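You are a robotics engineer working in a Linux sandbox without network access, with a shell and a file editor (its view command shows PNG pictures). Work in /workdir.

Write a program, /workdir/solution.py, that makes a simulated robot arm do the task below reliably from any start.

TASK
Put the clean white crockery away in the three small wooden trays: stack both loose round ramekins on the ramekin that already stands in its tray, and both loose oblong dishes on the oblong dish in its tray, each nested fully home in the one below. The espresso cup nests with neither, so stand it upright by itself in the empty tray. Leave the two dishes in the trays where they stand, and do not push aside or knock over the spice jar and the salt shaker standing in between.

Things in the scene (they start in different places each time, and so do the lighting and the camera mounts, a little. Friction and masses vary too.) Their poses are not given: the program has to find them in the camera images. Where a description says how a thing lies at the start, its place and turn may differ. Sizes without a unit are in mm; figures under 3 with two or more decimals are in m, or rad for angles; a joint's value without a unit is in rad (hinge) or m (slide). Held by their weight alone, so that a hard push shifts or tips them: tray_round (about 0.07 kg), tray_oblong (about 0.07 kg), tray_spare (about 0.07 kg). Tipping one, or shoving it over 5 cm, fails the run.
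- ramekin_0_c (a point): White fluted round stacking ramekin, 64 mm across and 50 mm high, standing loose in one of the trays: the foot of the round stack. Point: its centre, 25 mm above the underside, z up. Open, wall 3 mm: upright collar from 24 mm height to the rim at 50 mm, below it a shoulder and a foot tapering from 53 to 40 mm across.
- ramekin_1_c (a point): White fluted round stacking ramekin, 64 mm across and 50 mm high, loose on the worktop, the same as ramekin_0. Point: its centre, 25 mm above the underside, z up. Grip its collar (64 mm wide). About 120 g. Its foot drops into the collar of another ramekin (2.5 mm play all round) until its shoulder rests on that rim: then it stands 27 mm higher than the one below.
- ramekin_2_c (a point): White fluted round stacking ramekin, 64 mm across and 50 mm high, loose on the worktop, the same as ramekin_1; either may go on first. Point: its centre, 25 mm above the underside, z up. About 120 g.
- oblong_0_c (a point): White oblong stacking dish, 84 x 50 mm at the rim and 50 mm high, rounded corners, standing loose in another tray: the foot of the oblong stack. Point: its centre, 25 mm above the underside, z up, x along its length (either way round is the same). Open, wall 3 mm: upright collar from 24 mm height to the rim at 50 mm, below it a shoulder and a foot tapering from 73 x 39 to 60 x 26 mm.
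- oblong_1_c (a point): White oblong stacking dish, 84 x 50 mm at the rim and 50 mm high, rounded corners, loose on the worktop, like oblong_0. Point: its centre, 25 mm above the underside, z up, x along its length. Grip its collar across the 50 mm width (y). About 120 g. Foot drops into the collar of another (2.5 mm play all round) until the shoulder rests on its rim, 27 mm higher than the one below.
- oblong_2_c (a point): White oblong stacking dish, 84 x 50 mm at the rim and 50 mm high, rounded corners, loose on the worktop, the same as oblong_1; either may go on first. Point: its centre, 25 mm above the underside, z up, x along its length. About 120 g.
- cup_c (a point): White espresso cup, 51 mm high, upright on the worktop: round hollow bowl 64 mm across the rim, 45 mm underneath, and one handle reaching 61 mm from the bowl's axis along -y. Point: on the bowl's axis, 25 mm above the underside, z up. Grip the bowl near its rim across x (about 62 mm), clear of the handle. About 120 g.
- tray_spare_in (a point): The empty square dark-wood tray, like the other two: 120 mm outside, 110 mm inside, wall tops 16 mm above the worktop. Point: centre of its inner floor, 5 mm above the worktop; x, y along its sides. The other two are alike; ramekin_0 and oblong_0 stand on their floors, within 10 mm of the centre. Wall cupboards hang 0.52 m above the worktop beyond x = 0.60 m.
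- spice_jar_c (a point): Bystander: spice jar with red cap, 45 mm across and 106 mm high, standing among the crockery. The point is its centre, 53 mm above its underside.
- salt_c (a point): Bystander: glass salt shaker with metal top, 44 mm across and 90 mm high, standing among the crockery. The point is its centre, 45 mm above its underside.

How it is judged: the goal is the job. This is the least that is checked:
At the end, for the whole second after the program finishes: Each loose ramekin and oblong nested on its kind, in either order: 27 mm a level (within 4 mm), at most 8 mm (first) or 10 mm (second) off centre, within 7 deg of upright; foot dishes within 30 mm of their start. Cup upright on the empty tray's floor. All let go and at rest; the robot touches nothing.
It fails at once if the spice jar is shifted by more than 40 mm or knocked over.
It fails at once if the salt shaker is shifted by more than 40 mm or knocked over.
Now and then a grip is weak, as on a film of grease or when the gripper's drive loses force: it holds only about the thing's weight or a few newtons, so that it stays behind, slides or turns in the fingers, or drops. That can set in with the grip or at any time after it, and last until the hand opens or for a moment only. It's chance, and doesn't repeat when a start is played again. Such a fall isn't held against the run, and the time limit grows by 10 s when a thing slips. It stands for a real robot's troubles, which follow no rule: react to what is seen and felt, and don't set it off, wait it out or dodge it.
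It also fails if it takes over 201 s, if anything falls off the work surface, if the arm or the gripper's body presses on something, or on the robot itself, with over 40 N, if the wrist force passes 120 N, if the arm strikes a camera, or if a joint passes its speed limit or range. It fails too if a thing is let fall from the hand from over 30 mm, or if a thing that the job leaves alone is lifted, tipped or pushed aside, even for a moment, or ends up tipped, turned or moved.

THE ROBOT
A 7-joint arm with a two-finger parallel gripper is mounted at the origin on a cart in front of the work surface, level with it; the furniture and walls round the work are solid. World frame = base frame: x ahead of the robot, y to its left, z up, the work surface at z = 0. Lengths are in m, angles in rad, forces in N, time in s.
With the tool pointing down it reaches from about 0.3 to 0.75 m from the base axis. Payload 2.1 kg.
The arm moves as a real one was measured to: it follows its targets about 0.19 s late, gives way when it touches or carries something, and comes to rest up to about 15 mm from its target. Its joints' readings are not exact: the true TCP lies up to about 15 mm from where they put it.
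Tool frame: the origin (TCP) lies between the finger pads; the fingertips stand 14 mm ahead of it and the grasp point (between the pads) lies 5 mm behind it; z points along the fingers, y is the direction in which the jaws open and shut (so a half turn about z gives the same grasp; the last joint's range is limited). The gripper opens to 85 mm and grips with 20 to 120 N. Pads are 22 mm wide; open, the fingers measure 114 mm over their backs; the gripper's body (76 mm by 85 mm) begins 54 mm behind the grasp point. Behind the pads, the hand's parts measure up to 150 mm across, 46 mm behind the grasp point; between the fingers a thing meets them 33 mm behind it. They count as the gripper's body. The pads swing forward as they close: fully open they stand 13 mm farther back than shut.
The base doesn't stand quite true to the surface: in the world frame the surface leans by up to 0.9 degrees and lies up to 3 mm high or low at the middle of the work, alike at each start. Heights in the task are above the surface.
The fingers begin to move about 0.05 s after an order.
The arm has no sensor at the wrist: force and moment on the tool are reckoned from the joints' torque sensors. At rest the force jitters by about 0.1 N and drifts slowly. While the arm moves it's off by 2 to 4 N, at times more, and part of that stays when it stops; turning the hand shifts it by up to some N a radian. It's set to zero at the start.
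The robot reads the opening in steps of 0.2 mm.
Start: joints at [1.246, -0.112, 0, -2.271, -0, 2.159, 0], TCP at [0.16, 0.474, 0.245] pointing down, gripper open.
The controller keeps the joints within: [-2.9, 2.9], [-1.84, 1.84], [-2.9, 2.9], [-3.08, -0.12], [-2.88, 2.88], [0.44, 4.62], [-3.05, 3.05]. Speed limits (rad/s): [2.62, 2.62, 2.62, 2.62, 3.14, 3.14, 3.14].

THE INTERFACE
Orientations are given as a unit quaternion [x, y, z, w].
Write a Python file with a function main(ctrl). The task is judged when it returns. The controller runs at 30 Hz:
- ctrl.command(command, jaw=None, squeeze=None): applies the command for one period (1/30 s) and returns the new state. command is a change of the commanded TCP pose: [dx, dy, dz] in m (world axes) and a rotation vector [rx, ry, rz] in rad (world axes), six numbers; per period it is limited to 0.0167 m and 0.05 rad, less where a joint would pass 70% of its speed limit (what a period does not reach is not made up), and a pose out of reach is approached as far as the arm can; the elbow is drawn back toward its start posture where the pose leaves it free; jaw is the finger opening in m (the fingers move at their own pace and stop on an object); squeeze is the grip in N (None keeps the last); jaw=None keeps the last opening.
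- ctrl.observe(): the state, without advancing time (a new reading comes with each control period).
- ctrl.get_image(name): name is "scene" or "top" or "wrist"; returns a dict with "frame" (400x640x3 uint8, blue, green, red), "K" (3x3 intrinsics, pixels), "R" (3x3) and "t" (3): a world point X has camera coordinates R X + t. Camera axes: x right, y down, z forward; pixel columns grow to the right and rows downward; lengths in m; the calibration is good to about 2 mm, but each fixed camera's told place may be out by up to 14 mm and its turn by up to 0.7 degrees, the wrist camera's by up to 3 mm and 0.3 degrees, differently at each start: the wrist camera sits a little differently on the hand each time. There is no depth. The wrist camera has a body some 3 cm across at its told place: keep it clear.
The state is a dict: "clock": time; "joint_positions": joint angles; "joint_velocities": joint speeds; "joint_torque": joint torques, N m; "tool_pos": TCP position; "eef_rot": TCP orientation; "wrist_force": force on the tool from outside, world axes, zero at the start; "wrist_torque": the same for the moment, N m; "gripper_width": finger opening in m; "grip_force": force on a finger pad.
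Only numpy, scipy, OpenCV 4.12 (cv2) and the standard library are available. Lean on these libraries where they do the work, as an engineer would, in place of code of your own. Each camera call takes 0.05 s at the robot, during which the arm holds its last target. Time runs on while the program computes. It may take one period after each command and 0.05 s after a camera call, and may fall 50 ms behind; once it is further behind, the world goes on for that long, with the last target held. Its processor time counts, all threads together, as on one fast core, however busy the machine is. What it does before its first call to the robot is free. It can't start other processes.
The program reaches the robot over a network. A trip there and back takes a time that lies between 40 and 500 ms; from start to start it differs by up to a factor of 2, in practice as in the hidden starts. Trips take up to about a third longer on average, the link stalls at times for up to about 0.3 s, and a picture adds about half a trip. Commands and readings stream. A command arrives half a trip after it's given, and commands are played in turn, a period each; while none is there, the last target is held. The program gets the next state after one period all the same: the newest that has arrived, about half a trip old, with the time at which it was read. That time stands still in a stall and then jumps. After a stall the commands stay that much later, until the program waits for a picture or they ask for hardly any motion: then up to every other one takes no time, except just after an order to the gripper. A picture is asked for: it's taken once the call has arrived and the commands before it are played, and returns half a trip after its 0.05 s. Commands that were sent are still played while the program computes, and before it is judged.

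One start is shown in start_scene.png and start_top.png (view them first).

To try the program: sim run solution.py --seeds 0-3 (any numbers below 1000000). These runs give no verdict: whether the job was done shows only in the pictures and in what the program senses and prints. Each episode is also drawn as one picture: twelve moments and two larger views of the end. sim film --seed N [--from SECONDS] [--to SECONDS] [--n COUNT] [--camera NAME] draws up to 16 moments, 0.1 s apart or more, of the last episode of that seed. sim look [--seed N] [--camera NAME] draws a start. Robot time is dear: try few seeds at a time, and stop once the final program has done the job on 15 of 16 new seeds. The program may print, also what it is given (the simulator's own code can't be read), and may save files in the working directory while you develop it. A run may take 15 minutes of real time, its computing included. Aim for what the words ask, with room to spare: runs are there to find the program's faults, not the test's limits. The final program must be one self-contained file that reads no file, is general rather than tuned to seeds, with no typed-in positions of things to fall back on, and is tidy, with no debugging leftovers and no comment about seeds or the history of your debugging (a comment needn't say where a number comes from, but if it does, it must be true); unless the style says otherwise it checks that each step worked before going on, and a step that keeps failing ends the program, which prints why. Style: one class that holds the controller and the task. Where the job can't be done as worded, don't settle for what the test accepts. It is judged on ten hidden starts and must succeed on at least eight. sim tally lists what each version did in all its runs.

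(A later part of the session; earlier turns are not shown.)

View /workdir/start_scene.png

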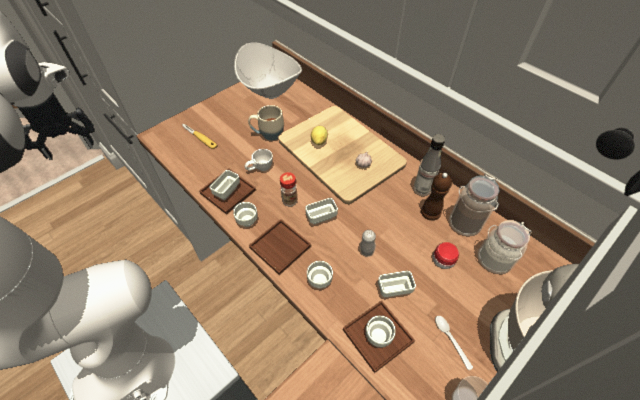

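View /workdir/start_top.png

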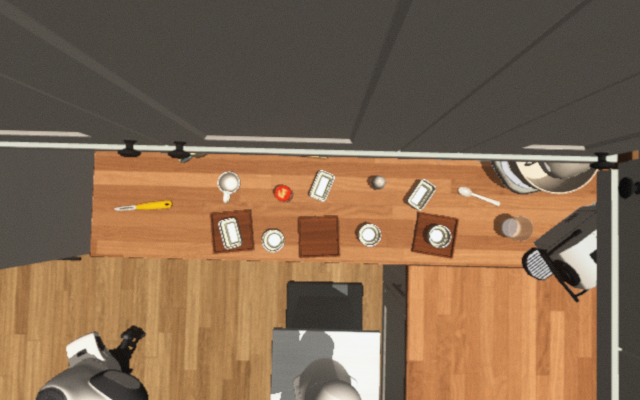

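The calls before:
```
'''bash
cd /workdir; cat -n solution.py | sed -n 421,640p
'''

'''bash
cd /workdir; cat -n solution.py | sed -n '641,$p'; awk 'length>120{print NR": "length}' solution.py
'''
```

```text
   421	            share = np.clip(np.interp(t, times, done), 0, 1)
   422	            self.step(np.array([np.interp(t, times, axis) for axis in path.T]),
   423	                      lean(share) * hand_down(start_yaw + share * (end_yaw - start_yaw)))
   424	            if self.dropped():
   425	                return
   426	
   427	    @staticmethod
   428	    def hand_yaw(rot, pos):
   429	        """The hand's heading, on the turn that lies within the last joint's range."""
   430	        radial = np.arctan2(pos[1], pos[0])
   431	        return radial + wrap(heading(rot) - radial)
   432	
   433	    def move(self, pos, rot=None, speed=0.15):
   434	        self.follow([pos], self.target_rot if rot is None else rot, speed)
   435	
   436	    def rise_to(self, height, speed=0.2):
   437	        if height > self.target_pos[2]:
   438	            self.move(np.r_[self.target_pos[:2], height], speed=speed)
   439	
   440	    def travel(self, pos, rot):
   441	        """Take the empty hand over everything to a pose."""
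   442	        ends = [self.target_pos, pos]
   443	        if np.linalg.norm((pos - self.target_pos)[:2]) > 0.03 or (rot * self.target_rot.inv()).magnitude() > 0.2:
   444	            self.rise_to(self.safe_height(self.target_pos))
   445	            ends = [self.target_pos, np.r_[pos[:2], max(pos[2], self.safe_height(pos))]]
   446	        path = np.linspace(*ends, 31)[1:]
   447	        if np.linalg.norm(ends[1] - ends[0]) > 0.05:
   448	            path[:, 2] = np.minimum(path[:, 2], [self.headroom(p) for p in path])
   449	        self.follow(path, rot, TRAVEL_SPEED)
   450	        if path[-1, 2] > pos[2] + 0.015:
   451	            self.move(pos)
   452	
   453	    def settle(self):
   454	        """Wait until the commands have been played and the readings show the arm at rest."""
   455	        self.wait(self.trip + 0.2)
   456	        for _ in range(RATE):
   457	            earlier = [s for s in self.recent if s["clock"] < self.state["clock"] - 0.1]
   458	            if earlier and np.linalg.norm(np.subtract(earlier[-1]["tool_pos"], self.state["tool_pos"])) < 0.0004:
   459	                return
   460	            self.step()
   461	
   462	    def correction(self, pos, rot):
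   463	        """Let the arm stop; return the shift and turn of its target that will bring it to a pose.
   464	
   465	        Friction holds the arm a few millimetres off, by much the same all through a straight descent.
   466	        """
   467	        self.settle()
   468	        at, at_rot = self.tool_pose()
   469	        return pos - at, turn(wrap(heading(rot) - heading(at_rot)))
   470	
   471	    def lower(self, pos, rot, stops):
   472	        """Come straight down to a pose, stopping at some heights above it to correct the aim; False if blocked."""
   473	        offset, twist = np.zeros(3), Rotation.identity()
   474	        for height in stops:
   475	            self.move(pos + height * UP + offset, twist * rot, 0.04 if height < stops[0] else 0.1)
   476	            shift, extra_twist = self.correction(pos + height * UP, rot)
   477	            if self.dropped() or shift[2] < -0.007:
   478	                return False
   479	            offset, twist = offset + shift, extra_twist * twist
   480	        self.move(pos + offset, twist * rot, 0.04)
   481	        return not self.dropped()
   482	
   483	    def open_hand(self, width):
   484	        self.held_width = None
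   485	        self.wait(0.3, jaw=width)
   486	        for _ in range(2 * RATE):
   487	            if self.state["gripper_width"] > width - 0.003:
   488	                return
   489	            self.step()
   490	        raise RuntimeError("the gripper doesn't open")
   491	
   492	    # ---- what is where
   493	
   494	    def look(self, pause=0.35):
   495	        """A wrist picture with the arm at rest, and the tool's pose as it was taken."""
   496	        self.wait(pause)
   497	        view = add_layers(self.ctrl.get_image("wrist"), self.pale)
   498	        camera, (offset, rot) = Rotation.from_matrix(view["R"]).inv(), self.camera_in_tool
   499	        view["tool_rot"] = camera * rot.inv()
   500	        view["tool_pos"] = -camera.apply(view["t"]) - view["tool_rot"].apply(offset)
   501	        self.step()
   502	        return view
   503	
   504	    def survey(self):
   505	        """With the arm still at its start: time the link, place the wrist camera and map the worktop."""
   506	        start = self.state["clock"]
   507	        wrist, top = self.ctrl.get_image("wrist"), self.ctrl.get_image("top")
   508	        self.step()
   509	        self.trip = float(np.clip((self.state["clock"] - start - 0.1) / 2.5, 0.04, 0.6))
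   510	        pos, rot = self.tool_pose()
   511	        camera = Rotation.from_matrix(wrist["R"]).inv()
   512	        self.camera_in_tool = rot.inv().apply(-camera.apply(wrist["t"]) - pos), rot.inv() * camera
   513	
   514	        self.trays, crockery, self.bystanders, self.pale = map_worktop(top)
   515	        for tray in self.trays:
   516	            inside = [t for t in crockery if np.linalg.norm((t.pos - tray.pos)[:2]) < 0.04]
   517	            if not inside:
   518	                self.spare_tray = tray
   519	            for dish in inside:
   520	                dish.mapped = dish.pos = dish.mapped + TRAY_FLOOR * UP
   521	                self.stacks[dish.kind] = dish
   522	        self.loose = [t for t in crockery if t is not self.stacks.get(t.kind)]
   523	        if set(self.stacks) != {"ramekin", "oblong"} or self.spare_tray is None:
   524	            raise RuntimeError("the trays don't hold one ramekin, one oblong dish and nothing")
   525	        self.litter = self.strays(top)
   526	
   527	    def from_map(self, point):
   528	        """A point of the top camera's map in the arm's own frame: a shift that varies gently with place."""
   529	        if not self.ties:
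   530	            return point
   531	        mapped, seen = np.array(self.ties).transpose(1, 0, 2)
   532	        terms = np.vstack([np.c_[np.ones(len(mapped)), (mapped - point)[:, :2]], [[0, 0.15, 0], [0, 0, 0.15]]])
   533	        return point + np.linalg.lstsq(terms, np.vstack([seen - mapped, np.zeros((2, 3))]), rcond=None)[0][0]
   534	
   535	    def worktop_height(self, point):
   536	        return self.from_map(np.r_[point[:2], 0.0])[2]
   537	
   538	    def safe_height(self, point):
   539	        return self.worktop_height(point) + TRAVEL_HEIGHT + (0.0 if self.ties else 0.025)
   540	
   541	    def headroom(self, point):
   542	        """Highest TCP at which the wrist passes under the wall cupboards."""
   543	        return self.worktop_height(point) + TRAVEL_HEIGHT + 0.005 + max(0.0, 0.52 - point[0])
   544	
   545	    def things(self):
   546	        return [*self.loose, *self.stacks.values(), *self.bystanders, *([self.cup] if self.cup else [])]
   547	
   548	    def others(self, *these):
   549	        return [t for t in self.things() if all(t is not this for this in these)]
   550	
   551	    def record(self, thing, rim, view):
   552	        """Take over a measured pose; the first one of each thing also improves the map of the rest."""
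   553	        if thing.kind == "cup":
   554	            strength, direction = find_handle(view, rim.pos, rim.rot)
   555	            rim.rot = rim.rot * turn(direction if strength > 0.3 else 0.0)
   556	        if thing.mapped is not None:
   557	            self.ties.append((thing.mapped, rim.pos))
   558	        thing.pos, thing.rot, thing.mapped = rim.pos, rim.rot, None
   559	        for other in self.things() + self.trays:
   560	            if other.mapped is not None:
   561	                other.pos = self.from_map(other.mapped)
   562	
   563	    def locate(self, thing, yaw):
   564	        """Find a thing from well above, with the hand at a heading; returns the picture, or None."""
   565	        for _ in range(3):
   566	            pos = thing.pos + FAR_LOOK * UP
   567	            pos[2] = min(max(pos[2], self.safe_height(pos)), self.headroom(pos))
   568	            self.travel(pos, hand_down(yaw))
   569	            view = self.look()
   570	            for twin in self.others(thing):     # a fallen piece right beside its like mustn't be taken for it
   571	                if twin.kind == thing.kind and not twin.doubtful and thing.doubtful and np.linalg.norm((twin.pos - thing.pos)[:2]) < 0.07:
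   572	                    line = project(view, twin.pos + twin.rot.apply(outline(twin.kind, WALL / 2)[0]))
   573	                    cv2.polylines(view["ridge"], [np.rint(line).astype(np.int32)], True, 0, 4)
   574	            reach = 0.03 if self.ties else 0.055
   575	            upright, depths = turn(heading(thing.rot)), np.arange(-0.016, 0.033, 0.008)
   576	            searches = [(thing.rot, reach, np.arange(-0.018, 0.019, 0.006), 0.12), (upright, reach, depths, 1.5)]
   577	            if thing.mapped is None:
   578	                rim = best_rim(view, thing.kind, thing.pos, searches + [(upright, reach, depths, 0.12, LEANS)], 0.7)
   579	            else:       # not yet touched, so it stands level
   580	                rim = best_rim(view, thing.kind, thing.pos, searches, 0.6, hinges=[])
   581	            if rim is None:
   582	                return None
   583	            self.record(thing, rim, view)
   584	            if np.linalg.norm((rim.pos - view["tool_pos"])[:2]) < 0.04:
   585	                break
   586	        return view
   587	
   588	    def inspect(self, thing, yaw, speed=0.15):
   589	        """Measure a thing from just above its rim, where errors in the arm's angles hardly count."""
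   590	        raised = OUTLINE[thing.kind][0] * np.sin(tilt(thing.rot))
   591	        self.move(thing.pos + (CLOSE_LOOK + raised) * UP, hand_down(yaw), speed)
   592	        view = self.look()
   593	        depths = np.arange(-0.008, 0.009, 0.004)
   594	        rim = best_rim(view, thing.kind, thing.pos, [(thing.rot, 0.014, depths, 0.12),
   595	                                                     (turn(heading(thing.rot)), 0.014, depths, 0.0, LEANS)], 0.6)
   596	        if rim:
   597	            self.record(thing, rim, view)
   598	        return rim and view
   599	
   600	    def stack_yaw(self, stack):
   601	        """The heading at which a stack is both measured and built on, so that the camera's errors cancel."""
   602	        return wrap(heading(stack.rot), np.pi) if stack.kind == "oblong" else 0.0
   603	
   604	    def measure_stack(self, stack):
   605	        for _ in range(3):
   606	            if self.locate(stack, self.stack_yaw(stack)) and self.inspect(stack, self.stack_yaw(stack)) and tilt(stack.rot) < LEVEL:
   607	                stack.doubtful = False
   608	                return
   609	        raise RuntimeError(f"the {stack.kind} stack isn't standing upright where it should")
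   610	
   611	    def strays(self, view):
   612	        """The cells of the top camera's map that show neither wood nor one of the known things."""
   613	        stray = (plan(view, "not_wood", 0.04) > 0.5) & uncovered(view)
   614	        for thing in self.things():
   615	            if not thing.lost:
   616	                shift = (self.from_map(thing.pos) - thing.pos if self.ties else np.zeros(3))[:2]
   617	                slant = (thing.pos[2] - 0.04) * -(view["R"].T @ view["t"] + thing.pos) / (view["t"][2] - thing.pos[2])
   618	                points = np.vstack([footprint(thing), footprint(thing) - slant[:2]]) - shift
   619	                cells = np.rint((points - [MAP_X[0, 0], MAP_Y[0, 0]]) / MAP_STEP).astype(np.int32)[:, ::-1]
   620	                known = cv2.fillConvexPoly(np.zeros(stray.shape, np.uint8), cv2.convexHull(cells), 1)
   621	                stray &= cv2.dilate(known, np.ones((7, 7))) == 0
   622	        return cv2.morphologyEx(stray.astype(np.uint8), cv2.MORPH_OPEN, np.ones((3, 3), np.uint8))
   623	
   624	    def find_lost(self, thing):
   625	        """Draw the arm back, see from the top where a fallen thing lies, and measure it there."""
   626	        bearing = np.clip(np.arctan2(self.target_pos[1], self.target_pos[0]), -0.6, 0.6)
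   627	        self.travel(np.array([0.33 * np.cos(bearing), 0.33 * np.sin(bearing), 0.2]), hand_down(bearing))
   628	        self.wait(0.3)
   629	        strays = self.strays(add_layers(self.ctrl.get_image("top"), self.pale))
   630	        new = strays * (cv2.dilate(self.litter, np.ones((5, 5))) == 0) * (MAP_X > min(t.mapped[0] for t in self.trays) - 0.05)
   631	        _, _, stats, centres = cv2.connectedComponentsWithStats(new)
   632	        areas = stats[1:, cv2.CC_STAT_AREA] * MAP_STEP ** 2
   633	        places = [self.from_map(np.r_[[MAP_X[0, 0], MAP_Y[0, 0]] + centres[1 + i, ::-1] * MAP_STEP, HEIGHT[thing.kind]])
   634	                  for i in np.argsort(-areas)[:2] if areas[i] > 0.0003]
   635	        # Out of sight, it lies on or in the dish that it fell nearest to.
   636	        below = min((t for t in self.others(thing) if t.kind in OPENING), key=lambda t: np.linalg.norm((t.pos - thing.pos)[:2]))
   637	        for place in [*places, below.pos + NEST_STEP * UP]:
   638	            thing.pos, thing.mapped = place, None
   639	            if self.locate(thing, 0.0) and all(np.linalg.norm(thing.pos - t.pos) > 0.015 for t in self.others(thing)):
   640	                thing.lost = False
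```

```text
   641	                return
   642	        raise RuntimeError(f"the {thing.kind} that fell is out of sight or lies on its side, and can't be stood up again")
   643	
   644	    # ---- planning
   645	
   646	    def grasp_options(self, thing, obstacles):
   647	        """The headings at which a thing can be gripped, and the room that the hand has at each."""
   648	        if thing.kind == "ramekin":
   649	            yaws = np.radians(np.arange(-100, 101, 5))
   650	        else:
   651	            slack = np.radians(np.arange(-50, 51, 5)) if thing.kind == "cup" else np.zeros(1)
   652	            yaws = np.concatenate([wrap(heading(thing.rot), np.pi) + half_turn + slack for half_turn in (-np.pi, 0, np.pi)])
   653	            yaws = yaws[np.abs(yaws) < 1.95]
   654	        return yaws, hand_clearance(thing.pos - GRASP_DEPTH[thing.kind] * UP, yaws, OPENING[thing.kind], obstacles)
   655	
   656	    def grasp_yaw(self, thing, view=None):
   657	        yaws, room = self.grasp_options(thing, self.others(thing))
   658	        cost = 100 * np.maximum(0.025 - room, 0) + 1000 * np.maximum(0.01 - room, 0) + 0.2 * np.abs(yaws)
   659	        if thing.kind == "cup":
   660	            cost += 1.5 * np.abs(wrap(yaws - heading(thing.rot), np.pi))
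   661	        # On a tilted thing, both fingers should come down at the same height.
   662	        cost += 5 * np.abs(thing.rot.apply(UP)[:2] @ [-np.sin(yaws), np.cos(yaws)])
   663	        if view is not None:
   664	            cost += 10 * clutter_under_fingers(view, thing.pos, yaws) + 0.2 * np.abs(yaws - heading(view["tool_rot"]))
   665	        return yaws[cost.argmin()]
   666	
   667	    def is_crowded(self, thing):
   668	        return self.grasp_options(thing, self.others(thing))[1].max() < LEAST_ROOM
   669	
   670	    def plan_shift(self, dish):
   671	        """The least move that takes a crowded oblong dish, pinched at one end, to where it can be gripped.
   672	
   673	        Returns which end to pinch (1 or -1), the shift and the turn, or None.
   674	        """
   675	        steps = np.arange(-0.12, 0.121, 0.012)
   676	        end, dx, dy, spin = np.array(list(product((1, -1), steps, steps, np.radians([0, -25, 25, -50, 50])))).T
   677	        shifts, yaw = np.c_[dx, dy, np.zeros_like(dx)], heading(dish.rot)
   678	        near = [t for t in self.others(dish) if np.linalg.norm(t.pos - dish.pos) < 0.25]
   679	
   680	        def gap_to(points, centres, yaws):
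   681	            points = points[np.linalg.norm(points - dish.pos[:2], axis=1) < 0.2]
   682	            x, y = np.moveaxis(points - centres[:, None, :2], -1, 0)
   683	            return box_distance(x, y, yaws[:, None], *OUTLINE["oblong"]).min(axis=1, initial=1.0)
   684	
   685	        # Where it ends: on bare worktop, between the front edge and the cupboards, with room for the hand.
   686	        goal = dish.pos + shifts
   687	        room = hand_clearance(goal - GRASP_DEPTH["oblong"] * UP, yaw + spin, OPENING["oblong"], near)
   688	        back = goal[:, 0] + np.abs(np.c_[np.cos(yaw + spin), np.sin(yaw + spin)]) @ OUTLINE["oblong"][:2]
   689	        possible = (room > 2 * LEAST_ROOM) & (back < max(footprint(dish)[:, 0].max() + 0.01, CUPBOARD_FRONT))
   690	        possible &= goal[:, 0] > min(t.pos[0] for t in [dish, *self.trays]) - 0.001
   691	        possible &= np.all([np.linalg.norm((goal - t.pos)[:, :2], axis=1) > 0.06 for t in self.trays], axis=0)
   692	        end, shifts, spin, room = end[possible], shifts[possible], spin[possible], room[possible]
   693	        litter = np.c_[MAP_X[self.litter > 0], MAP_Y[self.litter > 0]][::4] + (self.from_map(dish.pos) - dish.pos)[:2]
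   694	        possible = gap_to(np.vstack([litter, *(footprint(t, 48) for t in self.trays)]), dish.pos + shifts, yaw + spin) > 0.008
   695	        if not possible.any():
   696	            return None
   697	
   698	        # On the way: neither the dish nor the hand comes near a neighbour.
   699	        neighbours = np.vstack([footprint(t) for t in near])
   700	        least_gap = min(0.008, gap_to(neighbours, dish.pos[None], np.array([yaw]))[0] - 0.001)
   701	        pinch_room = np.full(len(end), 1.0)
   702	        for share in np.linspace(0, 1, 6):
   703	            centres, yaws = dish.pos + share * shifts, yaw + share * spin
   704	            pinch = centres + (end * PINCH_OFFSET)[:, None] * np.c_[np.cos(yaws), np.sin(yaws), np.zeros_like(yaws)]
   705	            pinch_room = np.minimum(pinch_room, hand_clearance(pinch, yaws + np.pi / 2, PINCH_OPENING, near))
   706	            possible &= gap_to(neighbours, centres, yaws) > least_gap
   707	        possible &= pinch_room > LEAST_ROOM
   708	        cost = (np.linalg.norm(shifts, axis=1) + 0.04 * np.abs(spin)
   709	                - 3 * np.minimum(room, 0.018) - 3 * np.minimum(pinch_room, 0.018))
   710	        best = np.where(possible, cost, np.inf).argmin()
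   711	        return (end[best], shifts[best], spin[best]) if possible[best] else None
   712	
   713	    def destination(self, kind):
   714	        return self.spare_tray if kind == "cup" else self.stacks[kind]
   715	
   716	    def choose_next(self):
   717	        """First what a growing stack would hem in; the middle stack last, as it is carried over; else the nearest."""
   718	        grown = [SimpleNamespace(kind=s.kind, rot=s.rot, pos=s.pos + (2 - s.level) * NEST_STEP * UP)
   719	                 for s in self.stacks.values()]
   720	        middle = sorted(OPENING, key=lambda kind: self.destination(kind).pos[1])[1]
   721	
   722	        def cost(thing):
   723	            room = self.grasp_options(thing, grown)[1].max()
   724	            return (100 * min(room, 0.015) + 0.5 * (thing.kind == middle != "cup")
   725	                    + np.linalg.norm((thing.pos - self.target_pos)[:2]))
   726	        return min(self.loose, key=cost)
   727	
   728	    def plan_carry(self, thing, start, end, start_yaw, end_yaw, hang):
   729	        """A short, low path for the TCP that keeps away from the bystanders and the worktop's edge.
   730	
   731	        `hang` is how far the thing reaches below the TCP. Returns the path and how much of the turn is done along it.
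   732	        """
   733	        u = np.linspace(0, 1, 41)[:, None]
   734	        ahead = (end - start)[:2]
   735	        side = np.array([-ahead[1], ahead[0]]) / max(np.linalg.norm(ahead), 1e-6)
   736	        bends = np.array([(along, across) for along in (0.0, 0.33) for across in np.linspace(-0.18, 0.18, 9)])
   737	        first = start[:2] + bends[:, :1] * ahead + bends[:, 1:] * side
   738	        second = end[:2] - bends[:, :1] * ahead + bends[:, 1:] * side
   739	        curves = ((1 - u) ** 3 * start[:2] + 3 * u * (1 - u) ** 2 * first[:, None, None]
   740	                  + 3 * u * u * (1 - u) * second[None, :, None] + u ** 3 * end[:2]).reshape(-1, len(u), 2)
   741	        arc = np.cumsum(np.linalg.norm(np.diff(curves, axis=1, prepend=curves[:, :1]), axis=2), axis=1)
   742	        turning = smoothstep((arc / np.maximum(arc[:, -1:], 1e-6) - 0.15) / 0.8)
   743	        yaws = start_yaw + turning * (end_yaw - start_yaw)
   744	
   745	        half_x = HANDLE_REACH if thing.kind == "cup" else OUTLINE[thing.kind][0]
   746	        half_y = OUTLINE[thing.kind][1] + 0.018
   747	        floor = np.linspace(self.worktop_height(start), self.worktop_height(end), len(u))
   748	        need = np.broadcast_to(floor + HEIGHT["cup"], arc.shape)
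   749	        cost = arc[:, -1].copy()
   750	        for other in self.others(thing):
   751	            x, y = np.moveaxis(other.pos[:2] - curves, -1, 0)
   752	            gap = box_distance(x, y, yaws, half_x, half_y, 0.02) - np.hypot(*OUTLINE[other.kind][:2]) + 0.41 * OUTLINE[other.kind][2]
   753	            need = np.where(gap < min(0.012, gap[0, 0] - 0.002 if other.kind in BYSTANDERS else 1.0), np.maximum(need, other.pos[2]), need)
   754	            if other.kind in BYSTANDERS:
   755	                cost += 30 * np.maximum(0.05 - gap, 0).mean(axis=1) + 10 * np.maximum(0.025 - gap, 0).max(axis=1)
   756	        # Be up to height well before each obstacle.
   757	        apart = np.abs(arc[:, :, None] - arc[:, None, :])
   758	        heights = (need[:, None, :] - np.maximum(apart - 0.025, 0)).max(axis=2) + CARRY_MARGIN + LIFT_SAG + hang
   759	        front = min(self.destination(kind).pos[0] for kind in OPENING) + 0.03
   760	        headroom = floor + TRAVEL_HEIGHT + 0.005 + np.maximum(0.52 - curves[..., 0], 0)
   761	        cost += 4 * heights.max(axis=1) + 100 * np.maximum(heights - headroom, 0).max(axis=1)
   762	        cost += 10 * (np.maximum(front - curves[..., 0], 0) + np.maximum(curves[..., 0] - 0.58, 0)).mean(axis=1)
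   763	        best = cost.argmin()
   764	        return np.c_[curves[best], np.minimum(heights, headroom + LIFT_SAG)[best]], turning[best]
   765	
   766	    # ---- handling
   767	
   768	    def in_hand(self, thing, expected):
   769	        """Measure the held thing's pose in the tool's frame, near an expected one; None if it is gone."""
   770	        view = self.look(0.25)
   771	        if self.dropped():
   772	            return None
   773	        tcp, tool = view["tool_pos"], view["tool_rot"]
   774	        centre, rot = tcp + tool.apply(expected.pos), tool * expected.rot
   775	        # The pads square it to themselves, so it can only swing about the line between them.
   776	        hinge = tool.apply([0, 1, 0])
   777	        axis = rot.apply(UP) - (rot.apply(UP) @ hinge) * hinge
   778	        spin = wrap(heading(tool) - heading(rot), np.pi) if thing.kind == "oblong" else 0.0
   779	        level = turn(heading(rot) + spin)
   780	        rim = best_rim(view, thing.kind, centre,
   781	                       [(Rotation.align_vectors([axis], [UP])[0] * level, 0.008, np.arange(-0.012, 0.007, 0.003)),
   782	                        (level, 0.02, np.arange(-0.024, 0.009, 0.004), 0.0, np.outer(np.arange(-0.75, 0.76, 0.15), hinge))],
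   783	                       0.58, [hinge])
   784	        return rim and SimpleNamespace(pos=tool.inv().apply(rim.pos - tcp), rot=tool.inv() * rim.rot)
   785	
   786	    def close_hand(self, width):
   787	        """Grip something of a known width; True if the fingers stop there."""
   788	        self.wait(self.trip + 0.35, jaw=max(width - 0.014, 0.0), squeeze=SQUEEZE)
   789	        for _ in range(RATE):
   790	            if self.state["grip_force"] > SQUEEZE / 2:
   791	                break
   792	            self.step()
   793	        return abs(self.state["gripper_width"] - width) < min(0.007, 0.8 * width)
   794	
   795	    def make_room(self, dish, end, shift, spin):
   796	        """Move an oblong dish a little way by its end wall: that way the hand's thin side faces its neighbours."""
   797	        self.report("an oblong dish is hemmed in: moving it into the open first")
   798	        yaw = wrap(heading(dish.rot) + np.pi / 2, np.pi)
   799	        wall = np.array([end * PINCH_OFFSET, 0, 0])
   800	        start, rot = dish.pos + dish.rot.apply(wall), hand_down(yaw)
   801	        self.step(jaw=PINCH_OPENING)
   802	        self.travel(np.r_[start[:2], self.safe_height(start)], rot)
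   803	        if self.lower(start, rot, [0.026]) and self.close_hand(WALL):
   804	            dish.pos, dish.rot = dish.pos + shift, turn(spin) * dish.rot
   805	            dish.pos[2] = min(dish.pos[2], self.worktop_height(dish.pos) + HEIGHT["oblong"] + 0.002)
   806	            finish = self.target_pos + dish.pos + dish.rot.apply(wall) - start
   807	            self.rise_to(self.target_pos[2] + HEIGHT["tray"] + CARRY_MARGIN, 0.08)
   808	            self.move(np.r_[finish[:2], self.target_pos[2]], turn(spin) * self.target_rot, 0.08)
   809	            self.move(finish - 0.003 * UP, speed=0.05)
   810	            self.settle()
   811	        self.open_hand(PINCH_OPENING)
   812	        self.rise_to(self.safe_height(self.target_pos))
   813	
   814	    def pick(self, thing):
   815	        """Grip a thing and lift it a little. Returns its pose in the hand, or None with the hand open."""
   816	        self.opening = OPENING[thing.kind]
   817	        self.step(jaw=self.opening)
   818	        view = self.locate(thing, self.grasp_yaw(thing))
   819	        if view is None:
   820	            self.report(f"the {thing.kind} isn't where it was")
   821	            thing.lost = True
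   822	            return None
   823	        if thing.kind == "oblong" and tilt(thing.rot) < LEVEL and self.is_crowded(thing):
   824	            shift = self.plan_shift(thing)
   825	            if shift:
   826	                return self.make_room(thing, *shift)
   827	        if self.grasp_options(thing, self.others(thing))[1].max() < -0.01:
   828	            raise RuntimeError(f"there is no room for the hand round the {thing.kind}")
   829	        yaw = self.grasp_yaw(thing, view)
   830	        self.travel(np.r_[thing.pos[:2], self.target_pos[2]], hand_down(yaw))
   831	        view = self.inspect(thing, yaw)
   832	        if view is None:
   833	            self.report(f"the {thing.kind} can't be made out from close by")
   834	            return self.back_off()
   835	        if thing.kind == "oblong":
   836	            yaw += wrap(heading(thing.rot) - yaw, np.pi)
   837	        pos, rot = thing.pos - GRASP_DEPTH[thing.kind] * UP, hand_down(yaw)
   838	        aim = pos + self.target_pos - view["tool_pos"]
   839	        twist = turn(wrap(heading(self.target_rot) - heading(view["tool_rot"])))
   840	        self.follow([aim + 0.028 * UP, aim], twist * rot, 0.07, [1, 1])
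   841	        miss = self.correction(pos, rot)[0]
   842	        if np.linalg.norm(miss) > 0.008:
   843	            self.report(f"the hand is blocked on its way to the {thing.kind}")
   844	            return self.back_off()
   845	        tcp, tool = self.tool_pose()
   846	        expected = SimpleNamespace(pos=tool.inv().apply(thing.pos - tcp), rot=tool.inv() * thing.rot)
   847	
   848	        if not self.close_hand(2 * OUTLINE[thing.kind][1]):
   849	            self.report(f"the fingers missed the {thing.kind}")
   850	            return self.back_off()
   851	        self.held_width = self.state["gripper_width"]
   852	
   853	        down = self.target_pos
   854	        self.move(down + 0.028 * UP, speed=0.1)
   855	        hold = self.in_hand(thing, expected)
   856	        if hold and self.is_firm(hold, expected, tilt(thing.rot) < LEVEL):
   857	            return hold
   858	        self.report(f"the {thing.kind} slips as it is lifted")
   859	        if not self.dropped():
   860	            self.move(down + max(hold.pos[2] - expected.pos[2] if hold else 0.015, 0) * UP, speed=0.06)
   861	            self.settle()
   862	        return self.back_off()
   863	
   864	    def is_firm(self, hold, expected, was_level):
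   865	        """Whether the grip has its force and the thing has neither slid nor swung since it was gripped."""
   866	        swing = np.arccos(np.clip(hold.rot.apply(UP) @ expected.rot.apply(UP), -1, 1))
   867	        slide = hold.pos[2] - expected.pos[2]
   868	        return self.state["grip_force"] > SQUEEZE / 2 and (slide < 0.007 and swing < 0.2 if was_level else slide < 0.012)
   869	
   870	    def back_off(self):
   871	        """Let go and rise clear."""
   872	        if self.dropped():
   873	            self.held_width = None
   874	            self.rise_to(self.safe_height(self.target_pos))
   875	        self.open_hand(self.opening)
   876	        back = -self.target_rot.apply(UP)
   877	        self.move(self.target_pos + 0.035 * back * (self.target_pos[2] < self.safe_height(self.target_pos)))
   878	        self.rise_to(self.safe_height(self.target_pos))
   879	
   880	    def resting_pose(self, thing, hold):
   881	        """Where the rim of the held thing is to end up, and the hand's heading there."""
   882	        if thing.kind != "cup":
   883	            stack = self.stacks[thing.kind]
   884	            return stack.pos + NEST_STEP * UP, self.stack_yaw(stack)
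   885	        # The cup stands a little off centre, so that its handle is inside the tray too.
   886	        centre = self.spare_tray.pos + (TRAY_FLOOR + HEIGHT["cup"] - HEIGHT["tray"]) * UP
   887	        yaws = np.radians(np.arange(-90, 91, 5))
   888	        room = hand_clearance(centre - GRASP_DEPTH["cup"] * UP, yaws, OPENING["cup"], self.others(thing))
   889	        yaw = yaws[np.argmin(100 * np.maximum(0.035 - room, 0) + 0.2 * np.abs(yaws - heading(self.target_rot)))]
   890	        return centre - (hand_down(yaw) * hold.rot).apply([0.01, 0, 0]) * [1, 1, 0], yaw
   891	
   892	    @staticmethod
   893	    def hand_pose_for(thing, hold, rest, yaw):
   894	        """The tool pose that stands the held thing upright with its rim at `rest`."""
   895	        rot = hand_down(yaw)
   896	        if tilt(rot * hold.rot) > LEVEL:
   897	            rot = Rotation.align_vectors([UP], [(rot * hold.rot).apply(UP)])[0] * rot
   898	        if thing.kind == "oblong":
   899	            rot = turn(wrap(yaw - heading(rot * hold.rot), np.pi)) * rot
   900	        return rest - rot.apply(hold.pos), rot
   901	
   902	    def carry(self, thing, hold, rest, yaw):
   903	        """Take the held thing to above its resting place. Returns its pose in the hand there, or None."""
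   904	        end, rot = self.hand_pose_for(thing, hold, rest, yaw)
   905	        hang = HEIGHT[thing.kind] + hold.pos[2] + 0.5 * OUTLINE[thing.kind][0] * np.sin(tilt(hand_down(0.0) * hold.rot))
   906	        path, turning = self.plan_carry(thing, self.target_pos, end, heading(self.target_rot), yaw, hang)
   907	        self.rise_to(path[0, 2])
   908	        if not self.dropped():
   909	            self.follow(path, rot, CARRY_SPEED, turning)
   910	        hold = self.in_hand(thing, hold) or hold
   911	        return None if self.dropped() else hold
   912	
   913	    def set_down(self, thing, hold, rest, yaw):
   914	        """Lower the held thing until it bears on something, then take the pressure off. True if it is fully down."""
   915	        pos, rot = self.hand_pose_for(thing, hold, rest, yaw)
   916	        if self.lower(pos, rot, [0.022] if thing.kind == "cup" else [0.031, 0.013]):
   917	            for press in (0.006, 0.005, 0.005):
   918	                self.move(self.target_pos - press * UP, speed=0.04)
   919	                self.settle()
   920	                if self.tool_pose()[0][2] - self.target_pos[2] > 0.003 or self.dropped():
   921	                    break
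   922	        self.move(np.r_[self.target_pos[:2], self.tool_pose()[0][2] - 0.001])
   923	        tcp, tool = self.tool_pose()
   924	        thing.pos, thing.rot = tcp + tool.apply(hold.pos), tool * hold.rot
   925	        return tcp[2] - pos[2] < 0.008
   926	
   927	    def is_home(self, thing):
   928	        """Whether a measured thing stands upright on its stack, or on the empty tray's floor."""
   929	        if thing.kind == "cup":
   930	            error = self.spare_tray.rot.inv().apply(thing.pos - self.spare_tray.pos)
   931	            error[2] -= TRAY_FLOOR + HEIGHT["cup"] - HEIGHT["tray"]
   932	            return tilt(thing.rot) < LEVEL and abs(error[2]) < 0.009 and np.abs(error[:2]).max() < 0.022
   933	        error = thing.pos - self.stacks[thing.kind].pos - NEST_STEP * UP
   934	        return tilt(thing.rot) < LEVEL and abs(error[2]) < 0.004 and np.linalg.norm(error[:2]) < 0.015
   935	
   936	    def transfer(self, thing, home):
   937	        """One try at taking a thing to its place, or only back to its parking place. True if it was let go and seen."""
   938	        hold = self.pick(thing)
   939	        if hold is None:
   940	            return False
   941	        thing.parking = thing.parking or (thing.pos, heading(self.target_rot))
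   942	        for rest, yaw in [self.resting_pose(thing, hold), thing.parking] if home else [thing.parking]:
   943	            hold = self.carry(thing, hold, rest, yaw)
   944	            if hold is None:
   945	                self.report(f"the {thing.kind} has slipped out on the way")
   946	                thing.pos, thing.lost = self.tool_pose()[0], True
   947	                self.back_off()
   948	                return False
   949	            if self.set_down(thing, hold, rest, yaw) or self.dropped():
   950	                break
   951	            self.report(f"the {thing.kind} won't go fully down")
   952	        if self.dropped() or tilt(self.target_rot * hand_down(0.0)) > LEVEL:
   953	            self.back_off()
   954	        else:
   955	            self.open_hand(self.opening)
   956	            if self.inspect(thing, yaw, 0.1):
   957	                return True
   958	        thing.lost = not (self.locate(thing, yaw) and self.inspect(thing, yaw))
   959	        return not thing.lost
   960	
   961	    def put_away(self, thing):
   962	        stack = self.stacks.get(thing.kind)
   963	        for _ in range(ATTEMPTS):
   964	            if thing.lost:
   965	                self.find_lost(thing)
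   966	                for other in self.stacks.values():
   967	                    other.doubtful = True
   968	                if self.is_home(thing) and self.inspect(thing, heading(self.target_rot)) and self.is_home(thing):
   969	                    break
   970	            if stack and stack.doubtful:
   971	                apart = thing.pos - stack.pos
   972	                if apart[2] > 0.01 and np.linalg.norm(apart[:2]) < 0.05:     # it covers the stack
   973	                    self.transfer(thing, home=False)
   974	                    continue
   975	                self.measure_stack(stack)
   976	            if self.transfer(thing, home=True):
   977	                if self.is_home(thing):
   978	                    break
   979	                self.report(f"the {thing.kind} isn't home")
   980	                self.destination(thing.kind).doubtful = True
   981	        else:
   982	            raise RuntimeError(f"the {thing.kind} could not be put away in {ATTEMPTS} tries")
   983	        self.loose = [t for t in self.loose if t is not thing]
   984	        if stack:
   985	            thing.level = stack.level + 1
   986	            self.stacks[thing.kind] = thing
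   987	        else:
   988	            self.cup = thing
   989	        self.report(f"{thing.kind} put away")
   990	
   991	    def report(self, message):
   992	        print(f"{self.state['clock']:6.1f} s  {message}")
   993	
   994	    def run(self):
   995	        self.survey()
   996	        for stack in sorted(self.stacks.values(), key=lambda s: np.linalg.norm(s.pos - self.target_pos)):
   997	            self.measure_stack(stack)
   998	        while self.loose:
   999	            self.put_away(self.choose_next())
  1000	        for stack in self.stacks.values():
  1001	            if stack.doubtful:
  1002	                self.measure_stack(stack)
  1003	        self.rise_to(self.safe_height(self.target_pos))
  1004	        self.report("all crockery is put away")
  1005	
  1006	
  1007	def main(ctrl):
  1008	    task = CrockeryTask(ctrl)
  1009	    try:
  1010	        task.run()
  1011	    except RuntimeError as reason:
  1012	        task.report(f"stopped: {reason}")
167: 121
188: 121
234: 123
278: 126
317: 125
336: 125
344: 126
363: 121
413: 130
571: 138
606: 132
630: 126
636: 128
642: 122
652: 124
694: 126
752: 133
753: 139
782: 124
868: 121
```

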